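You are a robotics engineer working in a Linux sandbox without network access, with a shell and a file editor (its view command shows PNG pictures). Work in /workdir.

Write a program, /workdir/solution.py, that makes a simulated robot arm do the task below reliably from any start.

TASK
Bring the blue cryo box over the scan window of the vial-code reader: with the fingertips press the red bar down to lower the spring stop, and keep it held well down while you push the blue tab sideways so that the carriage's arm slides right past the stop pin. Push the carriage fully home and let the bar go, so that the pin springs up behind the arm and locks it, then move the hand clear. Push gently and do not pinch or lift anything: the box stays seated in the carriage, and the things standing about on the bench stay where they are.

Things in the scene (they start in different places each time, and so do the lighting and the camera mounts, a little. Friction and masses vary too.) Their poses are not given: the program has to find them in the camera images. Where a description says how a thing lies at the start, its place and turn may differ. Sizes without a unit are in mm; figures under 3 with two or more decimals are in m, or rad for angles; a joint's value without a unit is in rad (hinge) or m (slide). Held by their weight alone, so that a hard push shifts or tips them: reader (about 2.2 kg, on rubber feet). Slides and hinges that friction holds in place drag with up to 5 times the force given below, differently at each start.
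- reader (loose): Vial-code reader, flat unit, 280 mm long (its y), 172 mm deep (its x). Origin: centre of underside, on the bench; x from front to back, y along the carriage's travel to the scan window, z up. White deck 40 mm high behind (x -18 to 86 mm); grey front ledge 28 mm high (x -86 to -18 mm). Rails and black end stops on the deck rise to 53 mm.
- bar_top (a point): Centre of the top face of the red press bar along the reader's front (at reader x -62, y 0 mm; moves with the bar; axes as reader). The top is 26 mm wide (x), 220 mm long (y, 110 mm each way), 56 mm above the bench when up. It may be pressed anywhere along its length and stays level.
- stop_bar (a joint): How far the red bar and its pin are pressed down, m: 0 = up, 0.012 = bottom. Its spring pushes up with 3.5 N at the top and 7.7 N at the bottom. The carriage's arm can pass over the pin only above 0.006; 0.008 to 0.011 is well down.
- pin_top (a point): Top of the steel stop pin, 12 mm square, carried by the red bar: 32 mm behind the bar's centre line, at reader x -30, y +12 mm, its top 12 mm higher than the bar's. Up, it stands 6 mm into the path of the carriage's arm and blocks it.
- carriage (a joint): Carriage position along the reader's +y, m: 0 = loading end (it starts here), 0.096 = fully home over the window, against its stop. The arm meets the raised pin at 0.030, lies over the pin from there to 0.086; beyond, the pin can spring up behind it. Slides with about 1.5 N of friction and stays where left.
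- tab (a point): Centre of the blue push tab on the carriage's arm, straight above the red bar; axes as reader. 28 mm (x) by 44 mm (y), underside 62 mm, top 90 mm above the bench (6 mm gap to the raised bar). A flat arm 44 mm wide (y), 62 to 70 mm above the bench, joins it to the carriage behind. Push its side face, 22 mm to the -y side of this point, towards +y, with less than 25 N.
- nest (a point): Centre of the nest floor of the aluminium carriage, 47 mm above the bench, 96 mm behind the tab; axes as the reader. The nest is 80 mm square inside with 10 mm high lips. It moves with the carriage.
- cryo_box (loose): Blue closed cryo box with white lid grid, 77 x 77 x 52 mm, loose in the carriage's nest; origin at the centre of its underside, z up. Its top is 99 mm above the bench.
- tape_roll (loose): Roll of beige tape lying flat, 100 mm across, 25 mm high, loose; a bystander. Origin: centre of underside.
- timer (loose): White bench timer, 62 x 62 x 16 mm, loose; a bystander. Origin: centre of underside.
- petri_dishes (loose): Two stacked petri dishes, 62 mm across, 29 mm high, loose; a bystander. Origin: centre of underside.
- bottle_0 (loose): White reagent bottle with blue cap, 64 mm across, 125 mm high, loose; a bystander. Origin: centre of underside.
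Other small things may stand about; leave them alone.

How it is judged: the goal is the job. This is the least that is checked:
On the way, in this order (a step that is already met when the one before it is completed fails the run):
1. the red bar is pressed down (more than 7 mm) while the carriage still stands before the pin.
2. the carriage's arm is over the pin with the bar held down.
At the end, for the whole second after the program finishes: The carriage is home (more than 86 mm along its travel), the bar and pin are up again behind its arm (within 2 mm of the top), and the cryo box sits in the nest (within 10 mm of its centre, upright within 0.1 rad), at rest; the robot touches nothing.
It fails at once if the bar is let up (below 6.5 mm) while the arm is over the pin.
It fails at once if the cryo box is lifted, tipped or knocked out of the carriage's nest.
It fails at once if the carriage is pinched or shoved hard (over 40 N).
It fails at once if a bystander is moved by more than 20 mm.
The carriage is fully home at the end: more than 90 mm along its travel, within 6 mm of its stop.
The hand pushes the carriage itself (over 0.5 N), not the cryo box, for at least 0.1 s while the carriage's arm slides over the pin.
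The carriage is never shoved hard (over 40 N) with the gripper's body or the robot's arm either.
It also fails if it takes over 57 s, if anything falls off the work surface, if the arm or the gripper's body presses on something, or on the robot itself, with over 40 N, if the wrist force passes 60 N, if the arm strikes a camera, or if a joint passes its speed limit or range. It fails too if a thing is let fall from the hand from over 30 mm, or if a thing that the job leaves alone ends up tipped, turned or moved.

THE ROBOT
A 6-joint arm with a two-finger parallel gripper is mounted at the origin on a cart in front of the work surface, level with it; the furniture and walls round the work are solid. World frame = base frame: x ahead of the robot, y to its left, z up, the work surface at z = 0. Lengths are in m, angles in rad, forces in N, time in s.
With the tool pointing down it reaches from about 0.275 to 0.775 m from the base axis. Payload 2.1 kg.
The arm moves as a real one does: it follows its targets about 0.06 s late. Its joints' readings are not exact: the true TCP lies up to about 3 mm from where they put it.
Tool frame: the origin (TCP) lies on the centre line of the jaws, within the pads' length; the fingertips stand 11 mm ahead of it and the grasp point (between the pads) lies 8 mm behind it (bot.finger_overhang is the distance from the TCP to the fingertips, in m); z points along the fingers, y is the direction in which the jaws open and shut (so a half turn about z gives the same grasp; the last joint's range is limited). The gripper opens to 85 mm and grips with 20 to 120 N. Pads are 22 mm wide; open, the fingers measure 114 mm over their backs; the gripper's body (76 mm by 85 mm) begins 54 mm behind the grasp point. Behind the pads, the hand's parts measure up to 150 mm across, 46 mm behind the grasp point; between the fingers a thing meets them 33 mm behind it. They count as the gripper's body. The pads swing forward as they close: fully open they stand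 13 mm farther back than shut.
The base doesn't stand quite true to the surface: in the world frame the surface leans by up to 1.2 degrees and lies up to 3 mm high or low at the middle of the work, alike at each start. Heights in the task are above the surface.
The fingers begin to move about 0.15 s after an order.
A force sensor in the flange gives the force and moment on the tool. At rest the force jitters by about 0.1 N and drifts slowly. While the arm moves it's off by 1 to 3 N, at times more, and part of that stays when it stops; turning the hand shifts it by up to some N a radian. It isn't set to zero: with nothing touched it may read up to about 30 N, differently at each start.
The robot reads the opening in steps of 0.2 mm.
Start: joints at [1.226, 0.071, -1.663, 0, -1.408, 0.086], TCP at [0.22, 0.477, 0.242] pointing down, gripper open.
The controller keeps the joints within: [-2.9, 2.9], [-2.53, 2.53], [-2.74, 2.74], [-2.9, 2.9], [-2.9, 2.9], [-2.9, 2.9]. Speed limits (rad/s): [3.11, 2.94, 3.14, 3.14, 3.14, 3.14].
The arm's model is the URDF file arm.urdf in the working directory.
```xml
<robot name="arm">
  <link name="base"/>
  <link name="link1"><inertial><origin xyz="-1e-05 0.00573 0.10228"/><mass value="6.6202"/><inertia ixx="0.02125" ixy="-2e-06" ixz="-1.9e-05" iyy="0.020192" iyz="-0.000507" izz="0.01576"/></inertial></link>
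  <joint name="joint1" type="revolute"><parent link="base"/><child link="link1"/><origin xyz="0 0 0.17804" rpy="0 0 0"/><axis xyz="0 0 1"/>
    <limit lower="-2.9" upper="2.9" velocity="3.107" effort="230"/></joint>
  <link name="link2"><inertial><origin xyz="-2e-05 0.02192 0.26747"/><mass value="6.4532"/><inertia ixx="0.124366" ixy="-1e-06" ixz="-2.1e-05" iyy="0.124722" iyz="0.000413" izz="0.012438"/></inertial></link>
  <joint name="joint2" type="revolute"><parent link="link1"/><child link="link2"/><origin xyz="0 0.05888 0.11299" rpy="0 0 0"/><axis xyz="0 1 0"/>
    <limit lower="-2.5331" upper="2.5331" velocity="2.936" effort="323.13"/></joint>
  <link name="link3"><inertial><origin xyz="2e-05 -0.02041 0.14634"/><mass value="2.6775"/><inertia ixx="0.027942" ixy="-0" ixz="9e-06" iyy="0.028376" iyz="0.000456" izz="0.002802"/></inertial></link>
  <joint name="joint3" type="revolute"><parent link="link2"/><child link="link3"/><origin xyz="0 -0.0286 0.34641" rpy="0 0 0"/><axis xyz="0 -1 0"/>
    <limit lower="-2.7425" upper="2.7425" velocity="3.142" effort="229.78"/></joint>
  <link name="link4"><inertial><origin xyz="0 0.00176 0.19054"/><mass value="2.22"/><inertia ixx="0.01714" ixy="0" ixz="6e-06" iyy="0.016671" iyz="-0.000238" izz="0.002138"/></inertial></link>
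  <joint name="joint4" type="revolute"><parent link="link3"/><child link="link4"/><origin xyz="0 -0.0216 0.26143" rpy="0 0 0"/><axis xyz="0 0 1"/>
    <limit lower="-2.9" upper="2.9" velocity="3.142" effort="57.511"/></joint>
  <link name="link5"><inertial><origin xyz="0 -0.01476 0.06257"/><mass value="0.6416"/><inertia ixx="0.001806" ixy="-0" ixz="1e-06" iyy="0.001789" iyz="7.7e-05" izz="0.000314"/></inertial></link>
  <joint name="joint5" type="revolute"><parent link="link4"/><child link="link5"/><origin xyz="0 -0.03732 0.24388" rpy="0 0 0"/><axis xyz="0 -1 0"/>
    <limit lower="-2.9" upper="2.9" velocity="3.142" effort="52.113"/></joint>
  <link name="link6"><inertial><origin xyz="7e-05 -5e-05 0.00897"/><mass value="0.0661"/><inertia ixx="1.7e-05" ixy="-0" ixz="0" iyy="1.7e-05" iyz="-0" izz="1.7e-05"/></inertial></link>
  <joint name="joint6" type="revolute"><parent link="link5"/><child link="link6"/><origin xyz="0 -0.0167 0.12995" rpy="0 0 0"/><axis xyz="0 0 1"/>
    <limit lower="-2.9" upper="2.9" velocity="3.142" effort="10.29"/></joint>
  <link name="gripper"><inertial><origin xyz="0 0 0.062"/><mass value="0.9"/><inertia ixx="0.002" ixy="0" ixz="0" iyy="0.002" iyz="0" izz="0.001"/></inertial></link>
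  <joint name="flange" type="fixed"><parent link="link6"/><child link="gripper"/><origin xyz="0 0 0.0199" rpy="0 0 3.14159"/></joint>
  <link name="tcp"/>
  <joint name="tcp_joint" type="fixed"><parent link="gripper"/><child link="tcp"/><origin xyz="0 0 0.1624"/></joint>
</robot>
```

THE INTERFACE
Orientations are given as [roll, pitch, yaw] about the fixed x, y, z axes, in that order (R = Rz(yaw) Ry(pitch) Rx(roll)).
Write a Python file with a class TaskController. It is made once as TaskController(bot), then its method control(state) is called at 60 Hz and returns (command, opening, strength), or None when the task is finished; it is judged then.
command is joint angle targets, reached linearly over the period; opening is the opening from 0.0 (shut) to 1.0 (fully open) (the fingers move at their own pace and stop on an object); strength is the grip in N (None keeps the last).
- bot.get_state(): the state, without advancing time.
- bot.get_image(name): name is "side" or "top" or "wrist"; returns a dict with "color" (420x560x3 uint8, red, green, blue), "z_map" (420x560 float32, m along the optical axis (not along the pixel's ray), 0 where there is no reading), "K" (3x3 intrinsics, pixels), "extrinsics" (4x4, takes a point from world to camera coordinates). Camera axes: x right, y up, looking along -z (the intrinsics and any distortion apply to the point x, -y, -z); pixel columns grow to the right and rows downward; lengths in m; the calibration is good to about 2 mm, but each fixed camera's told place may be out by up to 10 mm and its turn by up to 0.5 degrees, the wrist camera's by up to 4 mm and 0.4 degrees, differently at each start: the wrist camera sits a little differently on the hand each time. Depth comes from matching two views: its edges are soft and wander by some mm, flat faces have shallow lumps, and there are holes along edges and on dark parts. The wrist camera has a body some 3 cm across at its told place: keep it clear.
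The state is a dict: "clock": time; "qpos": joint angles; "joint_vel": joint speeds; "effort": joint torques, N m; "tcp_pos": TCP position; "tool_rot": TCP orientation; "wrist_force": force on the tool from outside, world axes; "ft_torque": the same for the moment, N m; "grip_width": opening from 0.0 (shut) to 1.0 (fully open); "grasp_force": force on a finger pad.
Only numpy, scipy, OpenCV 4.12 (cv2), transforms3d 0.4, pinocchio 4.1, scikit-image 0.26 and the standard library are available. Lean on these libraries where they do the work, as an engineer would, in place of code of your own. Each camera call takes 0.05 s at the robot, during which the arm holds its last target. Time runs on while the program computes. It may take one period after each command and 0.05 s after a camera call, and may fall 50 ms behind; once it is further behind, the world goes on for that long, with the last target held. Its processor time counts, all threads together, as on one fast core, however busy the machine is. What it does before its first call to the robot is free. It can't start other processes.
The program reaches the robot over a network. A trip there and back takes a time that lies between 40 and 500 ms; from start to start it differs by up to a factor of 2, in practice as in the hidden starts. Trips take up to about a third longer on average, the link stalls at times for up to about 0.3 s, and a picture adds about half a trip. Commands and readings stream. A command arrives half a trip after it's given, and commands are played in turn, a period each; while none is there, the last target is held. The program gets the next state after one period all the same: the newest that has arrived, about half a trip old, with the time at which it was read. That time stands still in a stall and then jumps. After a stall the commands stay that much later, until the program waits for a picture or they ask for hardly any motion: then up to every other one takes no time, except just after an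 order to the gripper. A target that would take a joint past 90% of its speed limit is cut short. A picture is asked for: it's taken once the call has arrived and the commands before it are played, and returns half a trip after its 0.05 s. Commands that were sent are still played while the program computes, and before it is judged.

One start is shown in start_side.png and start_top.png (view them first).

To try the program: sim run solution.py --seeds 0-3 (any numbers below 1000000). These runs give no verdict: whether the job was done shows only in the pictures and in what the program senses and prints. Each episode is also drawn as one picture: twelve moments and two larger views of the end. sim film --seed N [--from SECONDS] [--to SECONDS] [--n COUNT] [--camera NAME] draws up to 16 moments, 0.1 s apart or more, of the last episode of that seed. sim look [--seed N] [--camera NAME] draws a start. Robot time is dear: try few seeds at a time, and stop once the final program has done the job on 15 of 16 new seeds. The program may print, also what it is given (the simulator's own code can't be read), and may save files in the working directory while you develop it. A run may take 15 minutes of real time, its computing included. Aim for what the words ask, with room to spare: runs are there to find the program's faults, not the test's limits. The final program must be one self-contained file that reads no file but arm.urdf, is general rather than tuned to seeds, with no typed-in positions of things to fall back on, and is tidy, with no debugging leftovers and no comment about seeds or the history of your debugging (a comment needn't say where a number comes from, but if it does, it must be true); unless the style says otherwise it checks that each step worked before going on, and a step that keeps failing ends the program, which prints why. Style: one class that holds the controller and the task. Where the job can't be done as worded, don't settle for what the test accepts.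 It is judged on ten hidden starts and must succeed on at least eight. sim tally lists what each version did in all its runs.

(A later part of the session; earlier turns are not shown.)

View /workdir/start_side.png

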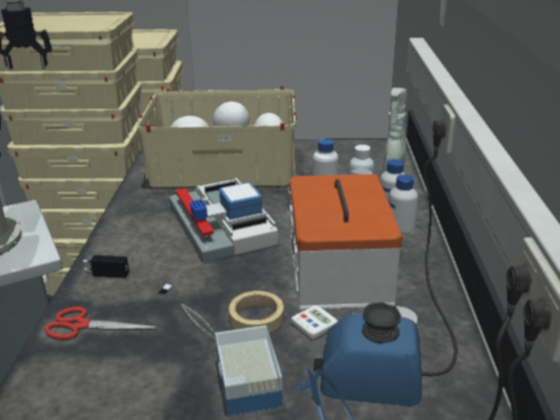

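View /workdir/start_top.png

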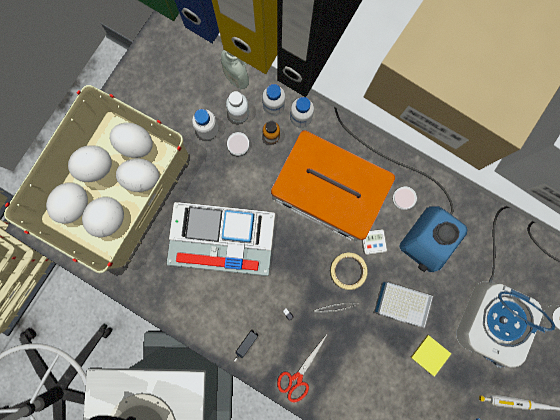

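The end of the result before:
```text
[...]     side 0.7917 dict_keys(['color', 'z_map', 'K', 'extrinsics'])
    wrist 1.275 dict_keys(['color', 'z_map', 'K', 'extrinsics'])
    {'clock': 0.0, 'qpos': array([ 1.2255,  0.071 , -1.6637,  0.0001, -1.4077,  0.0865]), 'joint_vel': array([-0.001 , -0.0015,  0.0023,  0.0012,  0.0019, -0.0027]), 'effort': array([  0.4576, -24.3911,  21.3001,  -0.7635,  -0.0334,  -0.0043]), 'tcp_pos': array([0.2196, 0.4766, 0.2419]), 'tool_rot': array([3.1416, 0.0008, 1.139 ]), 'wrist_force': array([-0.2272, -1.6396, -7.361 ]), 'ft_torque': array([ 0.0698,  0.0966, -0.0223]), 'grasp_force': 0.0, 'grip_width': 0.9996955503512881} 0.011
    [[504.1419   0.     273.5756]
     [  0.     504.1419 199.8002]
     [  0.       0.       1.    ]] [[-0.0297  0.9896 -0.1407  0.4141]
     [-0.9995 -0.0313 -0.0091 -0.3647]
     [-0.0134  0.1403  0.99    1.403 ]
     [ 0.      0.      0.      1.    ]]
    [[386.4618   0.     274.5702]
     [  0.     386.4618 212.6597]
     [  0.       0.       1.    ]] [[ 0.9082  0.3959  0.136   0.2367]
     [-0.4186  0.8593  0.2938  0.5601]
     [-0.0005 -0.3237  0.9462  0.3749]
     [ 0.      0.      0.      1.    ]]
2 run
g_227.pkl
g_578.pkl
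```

```bash
cd /workdir; cat > off.py <<'E'
import numpy as np,pickle,cv2
def cloud(im):
    z=im['z_map'];K=im['K'];v,u=np.indices(z.shape)
    p=np.stack([(u-K[0,2])/K[0,0]*z,-(v-K[1,2])/K[1,1]*z,-z],-1)
    T=np.linalg.inv(im['extrinsics']);P=p@T[:3,:3].T+T[:3,3];P[z<=0]=np.nan;return P
E
python -c "
from off import *
d=pickle.load(open('data/g_578.pkl','rb'))
H=np.full((400,400),-.1);C=np.zeros((400,400,3),np.uint8)
for n in ('side','wrist','top'):
  P=cloud(d[n]).reshape(-1,3);c=d[n]['color'].reshape(-1,3);k=np.isfinite(P[:,0]);P=P[k];c=c[k];o=np.argsort(P[:,2]);P=P[o];c=c[o]
  r=((1.3-P[:,0])/.004).astype(int);q=((.9-P[:,1])/.004).astype(int);k=(r>=0)&(r<400)&(q>=0)&(q<400)
  np.maximum.at(H,(r[k],q[k]),P[k,2]);C[r[k],q[k]]=c[k][:,::-1]
h=cv2.applyColorMap(np.clip((H+.1)/.6*255,0,255).astype(np.uint8),cv2.COLORMAP_JET)
for I in (h,C):
  cv2.circle(I,(225,325),4,(255,255,255));cv2.circle(I,(int((.9-.477)/.004),int(1.08/.004)),4,(255,255,255))
cv2.imwrite('pics/m.png',cv2.resize(np.hstack([h,C]),None,fx=2,fy=2))
P=cloud(d['top']);hsv=cv2.cvtColor(d['top']['color'],cv2.COLOR_RGB2HSV)
for u,v in [(200,261),(220,262),(270,264),(249,264),(300,150),(290,375),(163,140),(150,300),(350,330),(250,225)]: print(u,v,P[v,u],hsv[v,u])
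print(np.nanmax(P[80:280,0:170,2]))
"
```

View /workdir/pics/m.png

```text
200 261 [ 0.42554539 -0.15868069  0.04817713] [  5 255 227]
220 262 [ 0.42197796 -0.21123815  0.05258217] [  4 236 229]
270 264 [ 0.41429884 -0.34076311  0.04474499] [  5 253 229]
249 264 [ 0.41557203 -0.2876619   0.07660345] [105 196 199]
300 150 [ 0.69267636 -0.42097941  0.14923042] [ 15 255 219]
290 375 [ 0.12170269 -0.38775817 -0.00885525] [ 38  25 110]
163 140 [ 0.72094795 -0.08596473  0.16423025] [ 12 125 228]
150 300 [ 0.32398943 -0.01574505 -0.0071239 ] [33 27 84]
350 330 [ 0.23536038 -0.550218   -0.00602095] [173  13  80]
250 225 [ 0.51357028 -0.29249017  0.09567193] [ 25  19 232]
0.17609829039805436
```

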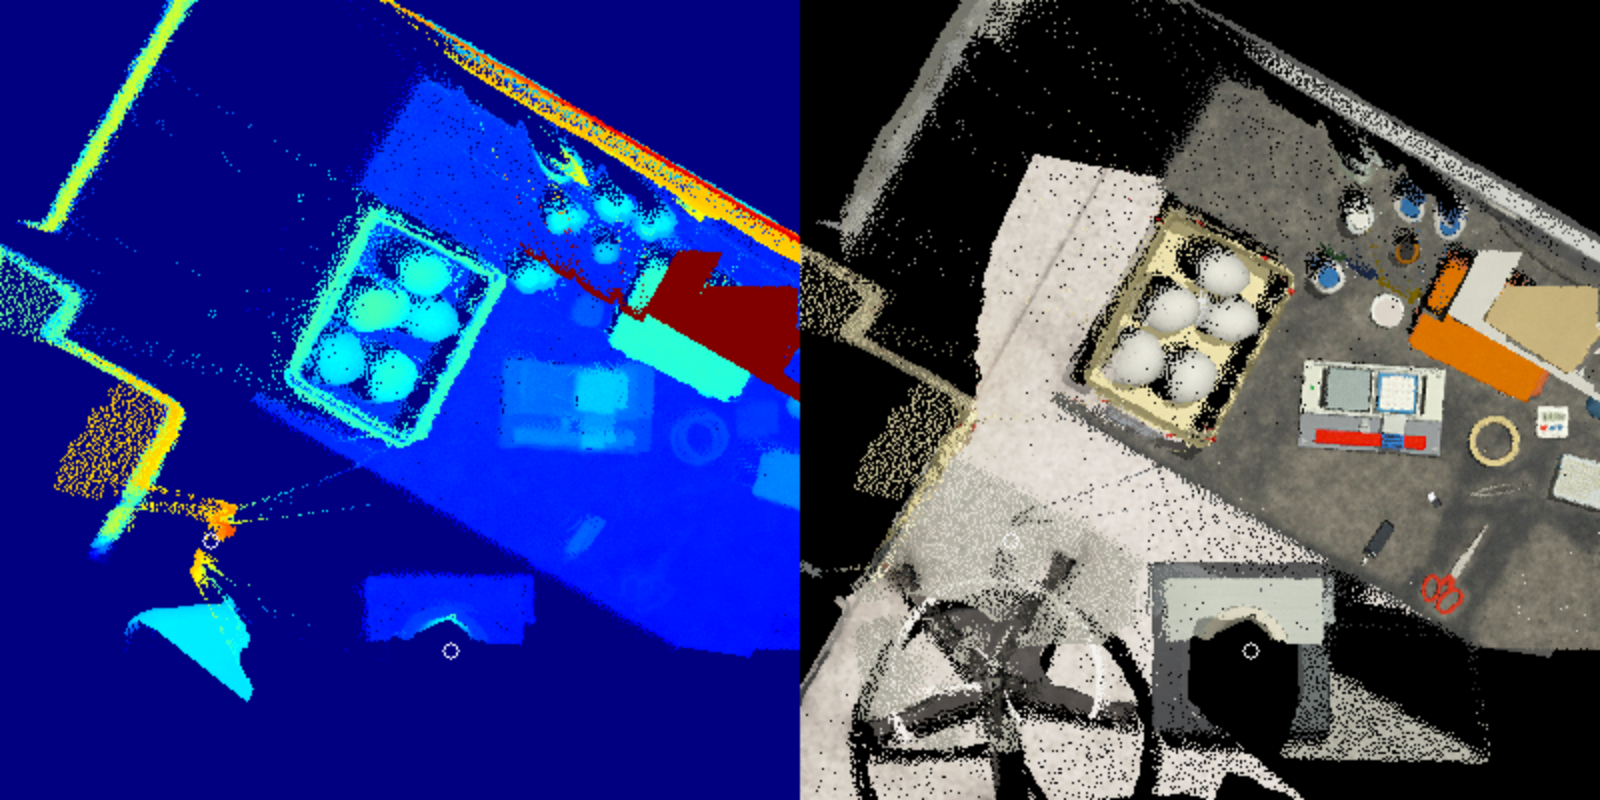

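```bash
cd /workdir; cat > dev1.py <<'E'
import numpy as np, pickle, cv2, pinocchio as pin
from scipy.spatial.transform import Rotation
DT=1/60
class TaskController:
    def __init__(s,bot):
        s.bot=bot; s.model=pin.buildModelFromUrdf('arm.urdf'); s.data=s.model.createData(); s.f=s.model.getFrameId('tcp')
        s.q=None; s.open=1.; s.g=s.run(); s.log=[]; s.ims={}; s.tag=''
    def control(s,st):
        s.st=st
        if s.q is None: s.q=st['qpos'].copy(); s.id=int(abs(st['wrist_force'][0])*1000)
        try: next(s.g)
        except StopIteration:
            pickle.dump((s.log,s.ims),open('data/d_%d.pkl'%s.id,'wb')); print(s.id); return None
        s.log.append((s.tag,st,s.fk(s.q).translation.copy()))
        return s.q.copy(),s.open,40.
    def fk(s,q):
        pin.framesForwardKinematics(s.model,s.data,q); return s.data.oMf[s.f].copy()
    def ik(s,p,R,q):
        q=q.copy()
        for _ in range(60):
            T=s.fk(q); e=np.r_[p-T.translation,pin.log3(R@T.rotation.T)]
            if np.linalg.norm(e)<1e-6: break
            J=pin.computeFrameJacobian(s.model,s.data,q,s.f,pin.LOCAL_WORLD_ALIGNED)
            d=np.linalg.solve(J.T@J+1e-6*np.eye(6),J.T@e); q+=d*min(1,.3/abs(d).max())
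        return q
    def down(s,yaw): return Rotation.from_euler('xyz',[np.pi,0,yaw]).as_matrix()
    def swing(s,p,yaw):
        q0=s.q.copy(); g=q0.copy(); g[0]=np.arctan2(p[1],p[0]); g[5]=(g[0]-yaw+np.pi)%(2*np.pi)-np.pi
        q1=s.ik(p,s.down(yaw),g); n=int(max(.8,(abs(q1-q0)/[.6,.5,.5,.8,.8,1.1]).max())/DT)
        for i in range(1,n+1):
            t=i/n; s.q=q0+(q1-q0)*t**3*(10-15*t+6*t*t); yield
    def line(s,p,v,smooth=True):
        T=s.fk(s.q); n=max(int(np.linalg.norm(p-T.translation)/v/DT),20)
        for i in range(1,n+1):
            t=i/n; a=t**3*(10-15*t+6*t*t) if smooth else t
            s.q=s.ik(T.translation+(p-T.translation)*a,T.rotation,s.q); yield
    def wait(s,t):
        for _ in range(int(t/DT)): yield
    def cloud(s,im):
        z=im['z_map'];K=im['K'];v,u=np.indices(z.shape)
        p=np.stack([(u-K[0,2])/K[0,0]*z,-(v-K[1,2])/K[1,1]*z,-z],-1)
        T=np.linalg.inv(im['extrinsics']);P=p@T[:3,:3].T+T[:3,3];P[z<=0]=np.nan;return P
    def find(s,im,near=None):
        P=s.cloud(im); h,sa,v=cv2.split(cv2.cvtColor(im['color'],cv2.COLOR_RGB2HSV))
        red=((h<9)|(h>170))&(sa>130)&(v>70)&(abs(P[...,2]-.052)<.025)
        blue=(h>95)&(h<125)&(sa>110)&(v>50)&(abs(P[...,2]-.085)<.025)
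        r=P[red]; r=r[np.linalg.norm(r-np.median(r,0),axis=1)<.17]; c=r.mean(0); a=np.linalg.svd((r-c)[:,:2],full_matrices=False)[2][0]; a=np.r_[a,0]
        t=(r-c)@a; lo,hi=np.percentile(t,[.5,99.5]); c=c+a*(lo+hi)/2; c[2]=np.median(r[:,2])
        b=P[blue]-c; b=b[(abs(b@np.cross(a,[0,0,1]))<.025)&(abs(b@a)<.11)]
        if np.median(b@a)>0: a=-a
        print('bar',c.round(4),np.degrees(np.arctan2(a[1],a[0])),hi-lo,'tab',np.percentile(b@a,[1,99]),np.median(b[:,2]))
        return c,a
    def shot(s,n,k):
        s.ims[k]=s.bot.get_image(n); return s.ims[k]
    def run(s):
        Z=np.array([0,0,1.])
        c,a=s.find(s.shot('top','top')); yaw=np.arctan2(a[1],a[0]); F=[]
        for sg in (1,-1):
            yield from s.swing(c+.2*Z+sg*.02*a,yaw+(sg<0)*np.pi); yield from s.wait(.3)
            F.append(s.find(s.shot('wrist','w%d'%sg)))
        c,a=np.mean(F,0); yaw=np.arctan2(a[1],a[0]); s.open=0.
        yield from s.swing(c+.02*a+.08*Z,yaw+np.pi)
        for k,y,d in (('A',.02,.004),('B',-.09,.0095)):
            s.tag=''
            yield from s.line(c+y*a+.065*Z,.1)
            yield from s.line(c+y*a+.021*Z,.05); s.tag=k; yield from s.wait(1)
            s.shot('wrist','pre'+k)
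            yield from s.line(c+y*a+(.011-d)*Z,.006,False); yield from s.wait(1)
            s.shot('wrist','post'+k)
            if k=='A': yield from s.line(c+y*a+.065*Z,.06)
        s.tag='S'; f0=s.st['wrist_force']
        yield from s.line(c+.007*a+(.011-d)*Z,.02,False)
        for _ in s.line(c+.024*a+(.011-d)*Z,.003,False):
            if -(s.st['wrist_force']-f0)@a>19: break
            yield
        yield from s.wait(1); s.shot('wrist','home')
        s.tag='R'
        p=s.fk(s.q).translation
        yield from s.line(p-.004*a,.008)
        yield from s.line(p-.004*a+.06*Z,.04)
        yield from s.line(c+.2*Z-.02*a,.12); yield from s.wait(.3)
        s.find(s.shot('wrist','end'))
E
sim run dev1.py --seeds 1
```

```text
seed 1: ran (40.42 s)
  peaks (forces smoothed over 0.04 s; joint_speed as a share of its limit): {'wrist_N': 16.95, 'joint_speed': 0.64}
  printed:
    bar [ 0.4212 -0.2405  0.0492] 86.2687010469079 0.21644060300661805 tab [-0.06768087 -0.02434586] 0.030269710614467815
    bar [ 0.4294 -0.2556  0.0553] 86.1886607424305 0.22085899401704778 tab [-0.06888874 -0.02183824] 0.03259454801719355
    bar [ 0.4345 -0.2508  0.0551] 86.01003912224802 0.21798855506530757 tab [-0.06775385 -0.02228781] 0.033243352953503835
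    bar [ 0.4356 -0.2457  0.0545] -95.56252508859174 0.21490273280327457 tab [-0.07042333 -0.02802792] 0.034429918775013724
    578
seed 1 drawn, picture: /workdir/pics/film_3_1.png
1 run
```

View /workdir/pics/film_3_1.png

```bash
cd /workdir; python -c "import matplotlib" ; cat > pl.py <<'E'
from off import *
import sys
log,ims=pickle.load(open(sys.argv[1],'rb'));yaw=np.radians(float(sys.argv[2]));a=np.array([np.cos(yaw),np.sin(yaw),0]);R=np.array([np.cross(a,[0,0,1]),a,[0,0,1]])
I=[v['color'][...,::-1] for k,v in ims.items()]
while len(I)%3:I.append(I[0]*0)
cv2.imwrite('pics/m.png',np.vstack([np.hstack(I[i:i+3]) for i in range(0,len(I),3)]))
t=np.array([l[1]['clock'] for l in log]);F=np.array([l[1]['wrist_force'] for l in log])@R.T;P=np.array([l[1]['tcp_pos'] for l in log])@R.T;C=np.array([l[2] for l in log])@R.T
F-=F[0]
for i in range(0,len(t),10): print(log[i][0],'%.2f'%t[i],(P[i]*1e3).round(2),(C[i]*1e3).round(2),F[i].round(2),round(log[i][1]['grip_width'],3))
E
python pl.py data/d_578.pkl 86.1
```

View /workdir/pics/m.png

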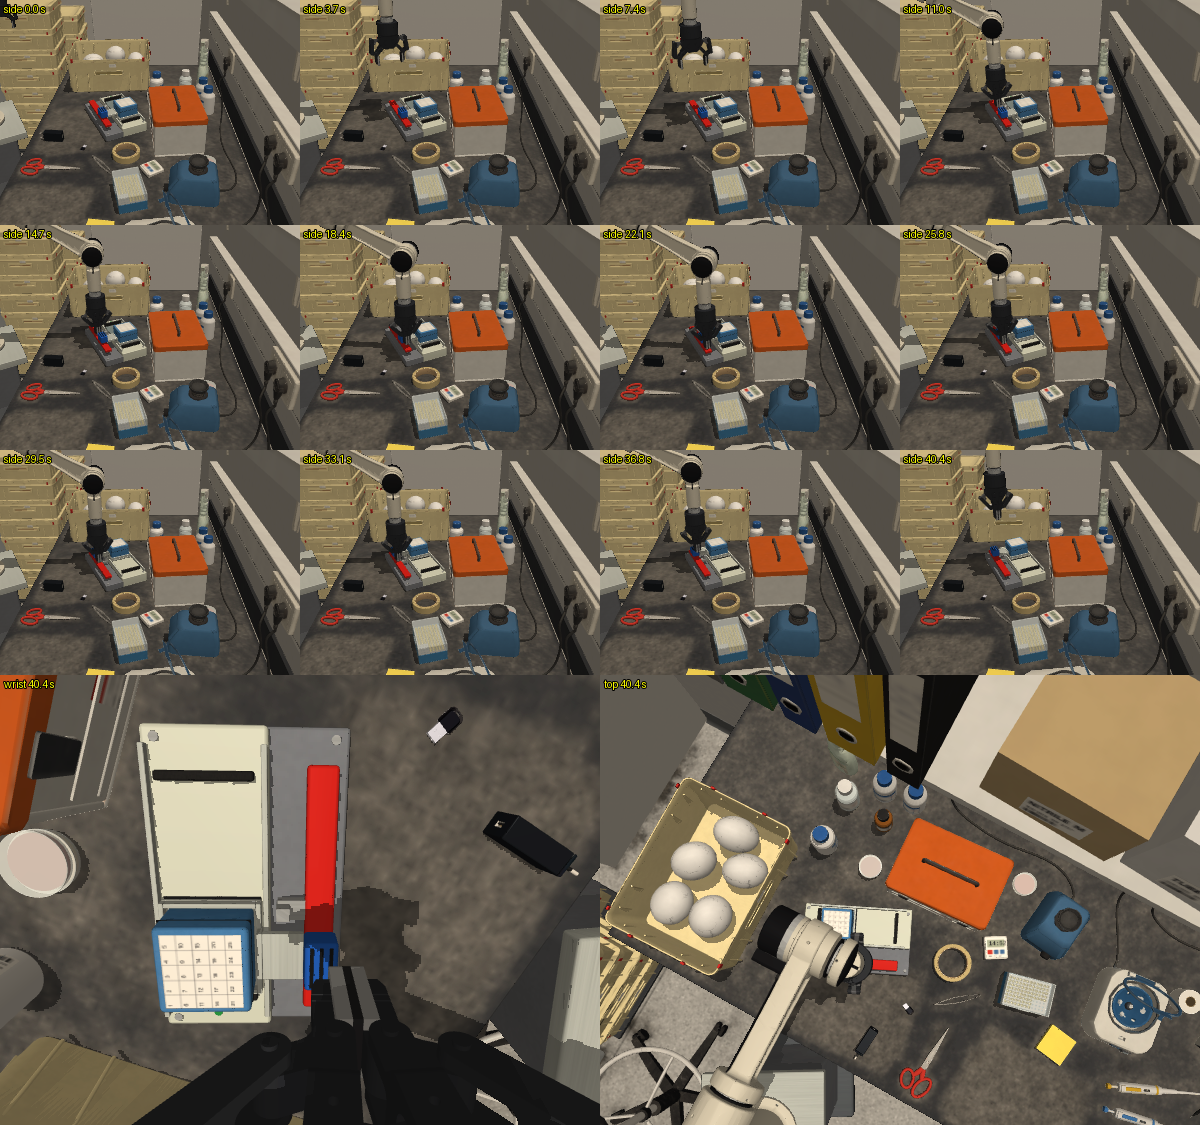

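```text
 0.00 [186.69 490.47 241.86] [186.69 490.47 241.86] [0. 0. 0.] 1.0
 0.43 [186.69 490.48 241.86] [188.92 489.47 241.9 ] [-0.14  0.03 -0.27] 1.0
 0.60 [186.69 490.47 241.86] [200.63 484.   242.06] [-0.01 -0.12  0.11] 1.0
 0.78 [189.81 489.18 241.76] [226.46 470.64 242.43] [-0.79  1.03 -0.97] 1.0
 0.94 [204.42 482.23 241.74] [266.87 445.82 243.01] [-1.29  1.91 -0.17] 1.0
 1.11 [233.55 466.87 242.31] [318.26 405.98 243.78] [-1.22  1.52 -0.57] 1.0
 1.27 [272.38 442.29 242.88] [373.74 348.85 244.67] [-0.68  1.71  0.37] 1.0
 1.43 [324.17 400.98 243.61] [424.69 275.1  245.6 ] [ 1.56  2.85 -1.26] 1.0
 1.61 [382.65 338.23 244.59] [463.28 189.23 246.49] [-0.36  3.69 -1.22] 1.0
 1.77 [430.1  265.94 245.5 ] [484.9   98.96 247.29] [ 0.14  2.26 -0.25] 1.0
 1.94 [468.46 174.22 246.47] [489.52  13.11 247.95] [ 2.91  3.15 -0.23] 1.0
 2.09 [486.08  92.56 247.19] [481.34 -60.81 248.46] [ 2.34  1.76 -0.57] 1.0
 2.27 [489.37   2.85 247.9 ] [ 466.8  -118.17  248.82] [2.38 1.28 0.6 ] 1.0
 2.44 [479.2  -72.87 248.43] [ 452.25 -157.61  249.06] [ 1.18  1.45 -0.03] 1.0
 2.61 [ 464.01 -127.5   248.81] [ 441.98 -180.4   249.19] [1.2  1.88 0.65] 1.0
 2.77 [ 449.75 -164.12  249.02] [ 437.3  -189.84  249.24] [0.7  1.75 0.62] 1.0
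 2.94 [ 440.34 -184.3   249.14] [ 436.53 -191.34  249.25] [0.58 1.91 0.18] 1.0
 3.10 [ 436.9  -190.87  249.2 ] [ 436.53 -191.34  249.25] [1.04 2.38 0.03] 1.0
 3.67 [ 436.59 -191.25  249.22] [ 436.53 -191.34  249.25] [ 1.56  2.88 -0.13] 1.0
 3.83 [ 436.59 -191.24  249.28] [ 436.54 -191.47  249.25] [ 1.59  2.86 -0.33] 1.0
 3.99 [ 436.56 -191.24  249.25] [ 436.56 -192.07  249.26] [ 1.38  2.83 -0.3 ] 1.0
 4.16 [ 436.57 -191.24  249.26] [ 436.62 -193.37  249.27] [ 1.55  2.69 -0.33] 1.0
 4.33 [ 436.32 -191.78  249.24] [ 436.71 -195.48  249.29] [ 0.97  2.23 -0.15] 1.0
 4.50 [ 436.28 -193.21  249.28] [ 436.81 -198.38  249.31] [1.55 1.41 0.6 ] 1.0
 4.67 [ 436.34 -195.44  249.28] [ 436.91 -201.97  249.34] [ 0.6   0.9  -0.56] 1.0
 4.83 [ 436.4  -198.29  249.3 ] [ 436.99 -206.08  249.35] [-0.71  0.61  0.  ] 1.0
 4.99 [ 436.45 -201.93  249.33] [ 437.03 -210.5   249.36] [-2.59 -0.94  0.51] 1.0
 5.17 [ 436.48 -206.3   249.34] [ 437.03 -214.97  249.36] [-4.47 -0.41  0.33] 1.0
 5.33 [ 436.46 -210.51  249.33] [ 436.99 -219.24  249.34] [-6.82 -0.01  0.42] 1.0
 5.49 [ 436.4  -214.94  249.31] [ 436.91 -223.07  249.32] [-7.31  1.41 -0.24] 1.0
 5.66 [ 436.3  -219.18  249.3 ] [ 436.83 -226.26  249.3 ] [-8.43  3.06  0.08] 1.0
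 5.83 [ 436.18 -223.11  249.27] [ 436.75 -228.68  249.28] [-8.89  4.75  0.14] 1.0
 6.00 [ 436.11 -226.19  249.24] [ 436.69 -230.26  249.26] [-10.02   4.82   0.33] 1.0
 6.17 [ 436.03 -228.46  249.22] [ 436.66 -231.08  249.25] [-9.12  6.15  0.08] 1.0
 6.33 [ 435.98 -229.92  249.2 ] [ 436.65 -231.33  249.25] [-9.2   7.73 -0.43] 1.0
 6.50 [ 436.06 -230.68  249.23] [ 436.65 -231.34  249.25] [-7.87  7.3  -0.2 ] 1.0
 6.67 [ 436.4  -231.09  249.27] [ 436.65 -231.34  249.25] [-8.02  7.95  0.45] 1.0
 7.24 [ 436.64 -231.31  249.24] [ 437.25 -230.77  246.39] [-7.8   8.07 -0.08] 1.0
 7.41 [ 436.65 -231.31  249.24] [ 441.86 -225.51  221.29] [-7.95  7.86  0.28] 1.0
 7.57 [ 438.49 -231.4   245.89] [ 446.88 -215.19  178.39] [-9.1   7.07  1.49] 0.935
 7.74 [ 443.64 -224.56  214.05] [ 448.21 -205.92  144.41] [-8.49  6.05  2.45] 0.649
 7.91 [ 447.31 -213.1   169.08] [ 448.15 -203.24  135.2 ] [-8.86  6.89  0.1 ] 0.345
 8.07 [ 447.25 -204.26  138.54] [ 448.15 -203.24  129.08] [-8.99  8.52 -0.23] 0.04
 8.24 [ 447.84 -203.03  134.29] [ 448.15 -203.24  120.2 ] [-8.64  7.65  0.51] 0.0
 8.40 [ 449.55 -203.62  128.96] [ 448.15 -203.24  118.46] [-8.02  7.54  0.92] 0.0
 8.57 [ 447.48 -202.99  118.94] [ 448.15 -203.24  108.77] [-8.6   7.04  0.26] 0.0
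 8.73 [ 448.77 -203.46  118.26] [ 448.15 -203.24   93.47] [-8.2   7.31  0.57] 0.0
 8.89 [ 448.69 -203.43  108.72] [ 448.15 -203.24   80.74] [-8.71  6.97  0.63] 0.0
 9.07 [ 447.92 -203.17   90.47] [ 448.15 -203.24   76.26] [-8.42  6.58 -0.07] 0.0
A 9.24 [ 447.67 -203.13   78.51] [ 448.15 -203.24   76.19] [-8.23  7.81  0.06] 0.0
A 9.40 [ 447.95 -203.22   75.79] [ 448.15 -203.24   76.19] [-8.61  7.68  0.29] 0.0
A 9.56 [ 447.98 -203.25   75.84] [ 448.15 -203.24   76.19] [-8.51  7.73  0.53] 0.0
A 9.73 [ 448.08 -203.26   76.07] [ 448.15 -203.24   76.19] [-8.69  7.85  0.62] 0.0
A 9.91 [ 448.11 -203.28   76.13] [ 448.15 -203.24   76.19] [-8.91  7.59  0.52] 0.0
A 10.07 [ 448.12 -203.29   76.16] [ 448.15 -203.24   76.19] [-8.87  7.6   0.5 ] 0.0
A 10.63 [ 448.12 -203.29   76.17] [ 448.15 -203.24   75.49] [-8.85  7.79  0.4 ] 0.0
A 10.80 [ 448.12 -203.28   76.16] [ 448.15 -203.24   74.49] [-8.95  7.59  0.49] 0.0
A 10.97 [ 448.6  -203.46   76.12] [ 448.15 -203.24   73.49] [-8.67  7.73  0.46] 0.0
A 11.13 [ 448.38 -203.38   74.75] [ 448.15 -203.24   72.49] [-8.5   7.63  0.01] 0.0
A 11.29 [ 448.21 -203.31   73.46] [ 448.15 -203.24   71.49] [-8.2   6.75  0.11] 0.0
A 11.47 [ 448.17 -203.26   72.31] [ 448.15 -203.24   70.49] [-7.82  6.98  0.26] 0.0
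A 11.63 [ 448.15 -203.26   71.32] [ 448.15 -203.24   69.49] [-8.26  7.09  0.3 ] 0.0
A 11.78 [ 448.15 -203.26   70.43] [ 448.15 -203.24   68.49] [-8.24  6.89 -0.31] 0.0
A 11.96 [ 448.14 -203.25   69.36] [ 448.15 -203.24   67.49] [-8.17  6.72  0.36] 0.0
A 12.12 [ 448.14 -203.26   68.41] [ 448.15 -203.24   66.49] [-8.15  6.73  0.36] 0.0
A 12.29 [ 448.14 -203.25   67.35] [ 448.15 -203.24   65.49] [-8.25  7.04  0.87] 0.0
A 12.46 [ 448.14 -203.26   66.36] [ 448.15 -203.24   64.49] [-8.7   6.85  0.99] 0.0
A 12.63 [ 448.14 -203.25   65.3 ] [ 448.15 -203.24   63.49] [-8.76  7.47  1.53] 0.0
A 12.80 [ 448.14 -203.26   64.31] [ 448.15 -203.24   62.49] [-8.85  7.49  1.01] 0.0
A 12.97 [ 448.2  -203.27   63.46] [ 448.15 -203.24   62.19] [-9.2   8.04  3.71] -0.0
A 13.12 [ 448.2  -203.28   62.53] [ 448.15 -203.24   62.19] [-9.1   8.19  4.16] -0.0
A 13.30 [ 448.2  -203.27   62.21] [ 448.15 -203.24   62.19] [-9.31  7.94  4.3 ] -0.0
A 13.47 [ 448.19 -203.27   62.2 ] [ 448.15 -203.24   62.19] [-8.95  7.82  4.26] -0.0
A 13.63 [ 448.2  -203.27   62.21] [ 448.15 -203.24   62.19] [-9.26  7.58  3.96] -0.0
A 13.80 [ 448.18 -203.27   62.18] [ 448.15 -203.24   62.19] [-8.89  7.97  4.23] -0.0
A 14.38 [ 448.18 -203.26   62.17] [ 448.15 -203.24   63.07] [-8.96  7.96  4.2 ] -0.0
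A 14.54 [ 448.18 -203.28   62.17] [ 448.15 -203.24   71.51] [-8.84  7.93  4.29] -0.0
A 14.70 [ 447.97 -203.2    62.68] [ 448.15 -203.24   88.33] [-5.45  6.43  2.9 ] 0.0
A 14.87 [ 446.85 -202.81   72.16] [ 448.15 -203.24  106.47] [-8.89  7.36 -0.84] 0.0
A 15.04 [ 448.06 -203.22   92.6 ] [ 448.15 -203.24  117.82] [-8.76  7.28 -0.67] 0.0
A 15.20 [ 448.49 -203.36  109.86] [ 448.15 -203.24  120.19] [-8.23  7.07 -1.11] 0.0
 15.37 [ 448.48 -203.32  119.41] [ 448.15 -206.37  120.19] [-7.96  6.79  0.4 ] 0.0
 15.53 [ 448.22 -203.23  120.38] [ 448.15 -222.31  120.19] [-8.09  7.07 -0.49] 0.0
 15.71 [ 448.52 -207.58  120.6 ] [ 448.15 -250.33  120.19] [-8.98  8.15 -0.41] 0.0
 15.88 [ 448.47 -227.14  120.55] [ 448.15 -281.2   120.19] [-8.88  7.67 -0.04] 0.0
 16.04 [ 447.98 -257.64  120.08] [ 448.15 -303.97  120.19] [-8.74  7.51 -0.76] 0.0
 16.20 [ 447.59 -286.93  119.66] [ 448.15 -312.79  120.19] [-9.22  7.46  0.3 ] 0.0
 16.37 [ 447.57 -307.47  119.46] [ 448.15 -313.24  119.85] [-8.72  6.55  0.01] 0.0
 16.54 [ 447.98 -313.38  119.91] [ 448.15 -313.24  113.67] [-8.8   7.79  0.3 ] 0.0
 16.71 [ 448.33 -313.21  119.9 ] [ 448.15 -313.24   99.77] [-8.96  7.94  0.31] 0.0
 16.88 [ 448.83 -313.44  112.66] [ 448.15 -313.24   85.01] [-8.5   7.31  0.15] 0.0
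 17.04 [ 448.18 -313.06   96.29] [ 448.15 -313.24   77.05] [-8.45  7.26  0.48] 0.0
B 17.20 [ 447.86 -312.88   82.25] [ 448.15 -313.24   76.19] [-8.52  7.9  -0.49] 0.0
B 17.38 [ 447.96 -312.93   75.87] [ 448.15 -313.24   76.19] [-8.14  7.12 -0.61] 0.0
B 17.54 [ 448.1  -313.01   75.79] [ 448.15 -313.24   76.19] [-8.24  7.24  0.12] 0.0
B 17.70 [ 448.15 -313.04   75.93] [ 448.15 -313.24   76.19] [-8.12  7.46 -0.18] 0.0
B 17.88 [ 448.2  -313.08   76.11] [ 448.15 -313.24   76.19] [-8.31  7.33  0.05] 0.0
B 18.03 [ 448.16 -313.16   76.14] [ 448.15 -313.24   76.19] [-8.37  7.48  0.24] 0.0
B 18.61 [ 448.13 -313.22   76.16] [ 448.15 -313.24   75.89] [-8.32  7.53  0.02] 0.0
B 18.77 [ 448.14 -313.22   76.17] [ 448.15 -313.24   74.89] [-8.37  7.29  0.07] 0.0
B 18.94 [ 448.39 -313.37   76.16] [ 448.15 -313.24   73.89] [-8.35  6.97  0.25] 0.0
B 19.11 [ 448.55 -313.47   75.61] [ 448.15 -313.24   72.89] [-8.54  6.63  0.12] 0.0
B 19.27 [ 448.27 -313.29   74.03] [ 448.15 -313.24   71.89] [-7.93  6.84  0.15] 0.0
B 19.45 [ 448.19 -313.26   72.79] [ 448.15 -313.24   70.89] [-7.9   6.47  0.31] 0.0
B 19.62 [ 448.16 -313.24   71.74] [ 448.15 -313.24   69.89] [-8.33  6.91  0.34] 0.0
B 19.77 [ 448.16 -313.24   70.78] [ 448.15 -313.24   68.89] [-8.46  6.6  -0.1 ] 0.0
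B 19.95 [ 448.16 -313.23   69.71] [ 448.15 -313.24   67.89] [-8.5   6.8   0.29] 0.0
B 20.12 [ 448.15 -313.24   68.71] [ 448.15 -313.24   66.89] [-8.7   7.07  0.11] 0.0
B 20.28 [ 448.14 -313.23   67.7 ] [ 448.15 -313.24   65.89] [-8.79  6.91 -0.01] 0.0
B 20.45 [ 448.16 -313.23   66.72] [ 448.15 -313.24   64.89] [-8.14  7.22 -0.44] 0.0
B 20.62 [ 448.15 -313.23   65.7 ] [ 448.15 -313.24   63.89] [-8.4   6.47  0.28] 0.0
B 20.78 [ 448.15 -313.23   64.7 ] [ 448.15 -313.24   62.89] [-8.45  6.12  0.79] 0.0
B 20.95 [ 448.16 -313.23   63.72] [ 448.15 -313.24   61.89] [-8.54  6.48  0.27] 0.0
B 21.11 [ 448.15 -313.23   62.76] [ 448.15 -313.24   60.89] [-8.39  6.45  0.91] 0.0
B 21.28 [ 448.22 -313.26   61.96] [ 448.15 -313.24   59.89] [-8.7   7.96  3.39] -0.0
B 21.44 [ 448.22 -313.26   60.91] [ 448.15 -313.24   58.89] [-8.98  8.03  3.98] -0.0
B 21.61 [ 448.21 -313.25   59.86] [ 448.15 -313.24   57.89] [-8.64  8.33  4.88] -0.0
B 21.78 [ 448.22 -313.26   58.8 ] [ 448.15 -313.24   56.89] [-8.17  8.9   4.7 ] -0.0
B 21.95 [ 448.22 -313.25   57.78] [ 448.15 -313.24   56.69] [-8.45  8.79  4.95] -0.0
B 22.12 [ 448.22 -313.24   56.79] [ 448.15 -313.24   56.69] [-8.12  9.1   5.12] -0.0
B 22.27 [ 448.21 -313.25   56.65] [ 448.15 -313.24   56.69] [-7.81  8.7   5.25] -0.0
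B 22.45 [ 448.22 -313.24   56.65] [ 448.15 -313.24   56.69] [-7.95  8.78  5.17] -0.0
B 22.61 [ 448.21 -313.25   56.64] [ 448.15 -313.24   56.69] [-7.9   8.85  5.51] -0.0
B 22.77 [ 448.21 -313.24   56.64] [ 448.15 -313.24   56.69] [-7.82  8.94  5.23] -0.0
S 23.36 [ 448.19 -313.24   56.63] [ 448.15 -310.56   56.69] [-7.74  8.97  5.39] 0.0
S 23.52 [ 448.13 -313.2    56.56] [ 448.15 -307.22   56.69] [-6.49  7.46  5.39] 0.0
S 23.68 [ 447.74 -311.42   56.5 ] [ 448.15 -303.87   56.69] [-7.62  2.23  4.85] 0.0
S 23.85 [ 447.62 -307.27   56.65] [ 448.15 -300.53   56.69] [-8.11  1.42  4.78] -0.0
S 24.02 [ 447.91 -303.9    56.77] [ 448.15 -297.18   56.69] [-10.67  -4.03   3.12] -0.0
S 24.19 [ 447.9  -301.     56.82] [ 448.15 -293.84   56.69] [-9.87 -4.67  3.81] -0.0
S 24.35 [ 447.91 -297.84   56.84] [ 448.15 -290.49   56.69] [-10.04  -5.5    3.93] -0.0
S 24.52 [ 447.92 -294.52   56.87] [ 448.15 -287.15   56.69] [-9.49 -4.47  3.13] -0.0
S 24.69 [ 447.92 -291.19   56.88] [ 448.15 -283.8    56.69] [-9.77 -4.57  3.92] -0.0
S 24.85 [ 447.93 -287.99   56.91] [ 448.15 -280.46   56.69] [-9.55 -5.6   4.49] -0.0
S 25.01 [ 447.93 -284.82   56.92] [ 448.15 -277.11   56.69] [-9.16 -5.25  4.27] -0.0
S 25.19 [ 447.94 -281.16   56.95] [ 448.15 -273.77   56.69] [-9.53 -5.14  5.  ] -0.0
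S 25.35 [ 447.95 -277.99   56.96] [ 448.15 -270.42   56.69] [-9.97 -5.05  4.66] -0.0
S 25.52 [ 447.95 -274.47   56.98] [ 448.15 -267.08   56.69] [-9.81 -5.21  4.72] -0.0
S 25.69 [ 447.95 -271.07   56.97] [ 448.15 -263.73   56.69] [-9.19 -3.96  4.82] -0.0
S 25.85 [ 447.95 -267.88   56.98] [ 448.15 -260.39   56.69] [-9.45 -4.05  5.2 ] -0.0
S 26.02 [ 447.96 -264.55   57.  ] [ 448.15 -257.04   56.69] [-9.84 -5.03  5.48] -0.0
S 26.18 [ 447.97 -261.23   57.03] [ 448.15 -253.7    56.69] [-10.38  -4.63   5.33] -0.0
S 26.35 [ 447.98 -257.9    57.05] [ 448.15 -250.35   56.69] [-9.74 -5.2   5.86] -0.0
S 26.52 [ 447.99 -254.42   57.08] [ 448.15 -247.01   56.69] [-10.2   -5.49   5.92] -0.0
S 26.68 [ 447.99 -251.26   57.09] [ 448.15 -243.66   56.69] [-10.11  -5.25   6.9 ] -0.0
S 26.86 [ 447.99 -247.75   57.11] [ 448.15 -240.32   56.69] [-10.24  -5.32   7.  ] -0.0
S 27.02 [ 448.14 -244.6    57.1 ] [ 448.15 -236.97   56.69] [-9.1  -5.    5.49] -0.0
S 27.18 [ 448.18 -241.25   57.12] [ 448.15 -233.63   56.69] [-9.28 -5.72  5.71] -0.0
S 27.36 [ 448.2  -237.73   57.14] [ 448.15 -230.28   56.69] [-9.31 -5.16  5.87] -0.0
S 27.51 [ 448.2  -234.73   57.15] [ 448.15 -226.94   56.69] [-9.1 -5.5  6.2] -0.0
S 27.69 [ 448.2  -231.04   57.16] [ 448.15 -223.59   56.69] [-9.07 -5.28  6.99] -0.0
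S 27.85 [ 448.21 -227.86   57.18] [ 448.15 -220.25   56.69] [-9.28 -4.69  6.91] -0.0
S 28.02 [ 448.22 -224.52   57.2 ] [ 448.15 -216.91   56.69] [-9.14 -5.05  7.36] -0.0
S 28.19 [ 448.21 -221.     57.21] [ 448.15 -215.84   56.69] [-8.83 -4.85  7.08] -0.0
S 28.36 [ 448.26 -217.69   57.21] [ 448.15 -215.34   56.69] [-7.89 -5.29  5.98] -0.0
S 28.52 [ 448.3  -216.91   57.2 ] [ 448.15 -214.84   56.69] [-8.2  -6.39  6.58] -0.0
S 28.68 [ 448.3  -216.54   57.18] [ 448.15 -214.34   56.69] [-8.38 -5.65  6.08] -0.0
S 28.86 [ 448.31 -216.02   57.19] [ 448.15 -213.84   56.69] [-8.39 -6.06  6.34] -0.0
S 29.02 [ 448.31 -215.53   57.2 ] [ 448.15 -213.34   56.69] [-8.07 -5.37  6.23] -0.0
S 29.19 [ 448.31 -215.03   57.19] [ 448.15 -212.84   56.69] [-7.93 -5.06  5.99] -0.0
S 29.35 [ 448.31 -214.55   57.2 ] [ 448.15 -212.34   56.69] [-8.45 -5.88  6.08] -0.0
S 29.52 [ 448.3  -214.02   57.19] [ 448.15 -211.84   56.69] [-8.54 -4.66  6.68] -0.0
S 29.69 [ 448.31 -213.52   57.2 ] [ 448.15 -211.34   56.69] [-8.33 -4.94  6.52] -0.0
S 29.85 [ 448.3  -213.04   57.19] [ 448.15 -210.84   56.69] [-8.28 -4.86  6.45] -0.0
S 30.02 [ 448.31 -212.52   57.21] [ 448.15 -210.34   56.69] [-8.74 -6.13  6.63] -0.0
S 30.19 [ 448.31 -212.02   57.2 ] [ 448.15 -209.84   56.69] [-8.91 -5.62  6.67] -0.0
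S 30.36 [ 448.32 -211.52   57.21] [ 448.15 -209.34   56.69] [-8.69 -4.67  6.59] -0.0
S 30.52 [ 448.32 -211.05   57.22] [ 448.15 -208.84   56.69] [-8.39 -5.08  6.53] -0.0
S 30.68 [ 448.31 -210.55   57.21] [ 448.15 -208.34   56.69] [-8.4  -4.56  6.59] -0.0
S 30.85 [ 448.32 -210.05   57.22] [ 448.15 -207.84   56.69] [-8.47 -4.66  6.94] -0.0
S 31.02 [ 448.32 -209.54   57.22] [ 448.15 -207.34   56.69] [-8.43 -4.5   6.8 ] -0.0
S 31.19 [ 448.31 -209.02   57.21] [ 448.15 -206.84   56.69] [-8.49 -5.35  6.67] -0.0
S 31.35 [ 448.32 -208.55   57.23] [ 448.15 -206.34   56.69] [-8.71 -5.2   7.13] -0.0
S 31.52 [ 448.31 -208.04   57.22] [ 448.15 -205.84   56.69] [-8.67 -5.96  7.37] -0.0
S 31.69 [ 448.33 -207.68   57.24] [ 448.15 -205.34   56.69] [-9.43 -7.19  6.48] -0.0
S 31.86 [ 448.33 -207.56   57.27] [ 448.15 -204.84   56.69] [-9.44 -7.91  6.19] -0.0
S 32.02 [ 448.34 -207.05   57.27] [ 448.15 -204.34   56.69] [-8.69 -7.57  5.96] -0.0
S 32.19 [ 448.36 -206.52   57.28] [ 448.15 -203.84   56.69] [-8.69 -8.    5.98] -0.0
S 32.36 [ 448.36 -206.03   57.28] [ 448.15 -203.34   56.69] [-8.92 -7.92  6.32] -0.0
S 32.52 [ 448.39 -205.53   57.3 ] [ 448.15 -202.84   56.69] [-8.52 -7.74  6.4 ] -0.0
S 32.67 [ 448.38 -205.08   57.29] [ 448.15 -202.34   56.69] [-8.79 -7.96  6.14] -0.0
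S 32.86 [ 448.4  -204.53   57.3 ] [ 448.15 -201.84   56.69] [-8.65 -8.3   6.42] -0.0
S 33.02 [ 448.4  -204.06   57.29] [ 448.15 -201.34   56.69] [-8.59 -8.33  6.65] -0.0
S 33.19 [ 448.41 -203.53   57.3 ] [ 448.15 -200.84   56.69] [-8.57 -8.13  6.45] -0.0
S 33.35 [ 448.42 -203.09   57.3 ] [ 448.15 -200.34   56.69] [-8.61 -8.27  6.39] -0.0
S 33.52 [ 448.42 -202.56   57.31] [ 448.15 -199.84   56.69] [-8.55 -8.2   6.21] -0.0
S 33.69 [ 448.42 -202.04   57.3 ] [ 448.15 -199.34   56.69] [-8.41 -8.29  6.15] -0.0
S 33.86 [ 448.43 -201.55   57.32] [ 448.15 -199.24   56.69] [-8.35 -7.99  6.  ] 0.0
S 34.01 [ 448.43 -201.07   57.31] [ 448.15 -199.24   56.69] [-7.93 -8.67  5.89] 0.0
S 34.18 [ 448.43 -200.99   57.32] [ 448.15 -199.24   56.69] [-7.67 -8.22  6.04] 0.0
S 34.36 [ 448.44 -200.99   57.33] [ 448.15 -199.24   56.69] [-8.1  -8.27  5.94] 0.0
S 34.52 [ 448.44 -200.99   57.32] [ 448.15 -199.24   56.69] [-8.04 -8.34  5.87] 0.0
S 34.69 [ 448.45 -200.99   57.33] [ 448.15 -199.24   56.69] [-7.96 -8.17  5.97] 0.0
R 35.26 [ 448.43 -200.99   57.32] [ 448.15 -199.77   56.69] [-7.98 -8.21  5.84] 0.0
R 35.42 [ 448.43 -200.99   57.32] [ 448.15 -202.11   56.69] [-7.87 -8.36  6.11] 0.0
R 35.60 [ 448.35 -201.12   57.31] [ 448.15 -203.23   56.69] [-8.02 -2.87  6.21] 0.0
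R 35.77 [ 448.3  -201.44   56.89] [ 448.15 -203.24   57.22] [-6.92  9.64  6.17] 0.0
R 35.93 [ 448.26 -201.5    56.56] [ 448.15 -203.24   60.81] [-6.48 11.47  5.78] 0.0
R 36.08 [ 448.19 -201.48   56.77] [ 448.15 -203.24   68.62] [-5.34  9.89  4.87] 0.0
R 36.27 [ 447.79 -202.04   61.34] [ 448.15 -203.24   79.8 ] [-7.22 10.12  3.07] 0.0
R 36.43 [ 447.26 -202.99   69.55] [ 448.15 -203.24   92.34] [-8.35  6.41 -0.79] 0.0
R 36.59 [ 447.81 -203.27   81.13] [ 448.15 -203.24  103.76] [-8.76  6.91 -0.59] 0.0
R 36.77 [ 448.1  -203.36   94.66] [ 448.15 -203.24  111.97] [-7.52  7.6  -0.63] 0.0
R 36.92 [ 448.18 -203.4   105.24] [ 448.15 -203.24  115.97] [-7.91  6.97  0.02] 0.0
R 37.10 [ 448.18 -203.4   113.17] [ 448.15 -203.24  116.69] [-8.61  7.48 -0.14] 0.0
R 37.26 [ 448.12 -203.37  116.26] [ 448.15 -204.1   119.67] [-8.74  7.43 -0.79] 0.0
R 37.42 [ 448.01 -203.33  116.62] [ 448.15 -208.63  135.38] [-8.13  7.61 -0.84] 0.0
R 37.59 [ 447.78 -203.84  119.98] [ 448.15 -217.1   164.69] [-8.55  8.17 -0.72] 0.0
R 37.76 [ 447.9  -209.02  137.78] [ 448.15 -227.37  200.24] [-8.    7.41 -1.78] 0.0
R 37.93 [ 448.19 -218.69  170.87] [ 448.15 -236.42  231.57] [-9.19  7.43 -0.13] 0.0
R 38.10 [ 448.4  -229.25  207.12] [ 448.15 -241.82  250.27] [-8.68  7.09 -0.27] 0.0
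R 38.27 [ 448.57 -238.11  237.28] [ 448.15 -243.23  255.16] [-7.22  7.65  0.02] 0.0
R 38.43 [ 448.43 -242.71  253.03] [ 448.15 -243.24  255.19] [-8.5   7.    0.17] 0.0
R 38.60 [ 448.16 -243.3   255.75] [ 448.15 -243.24  255.19] [-8.59  7.93 -0.23] 0.0
Traceback (most recent call last):
  File "<string>", line 1, in <module>
    import matplotlib
ModuleNotFoundError: No module named 'matplotlib'
```

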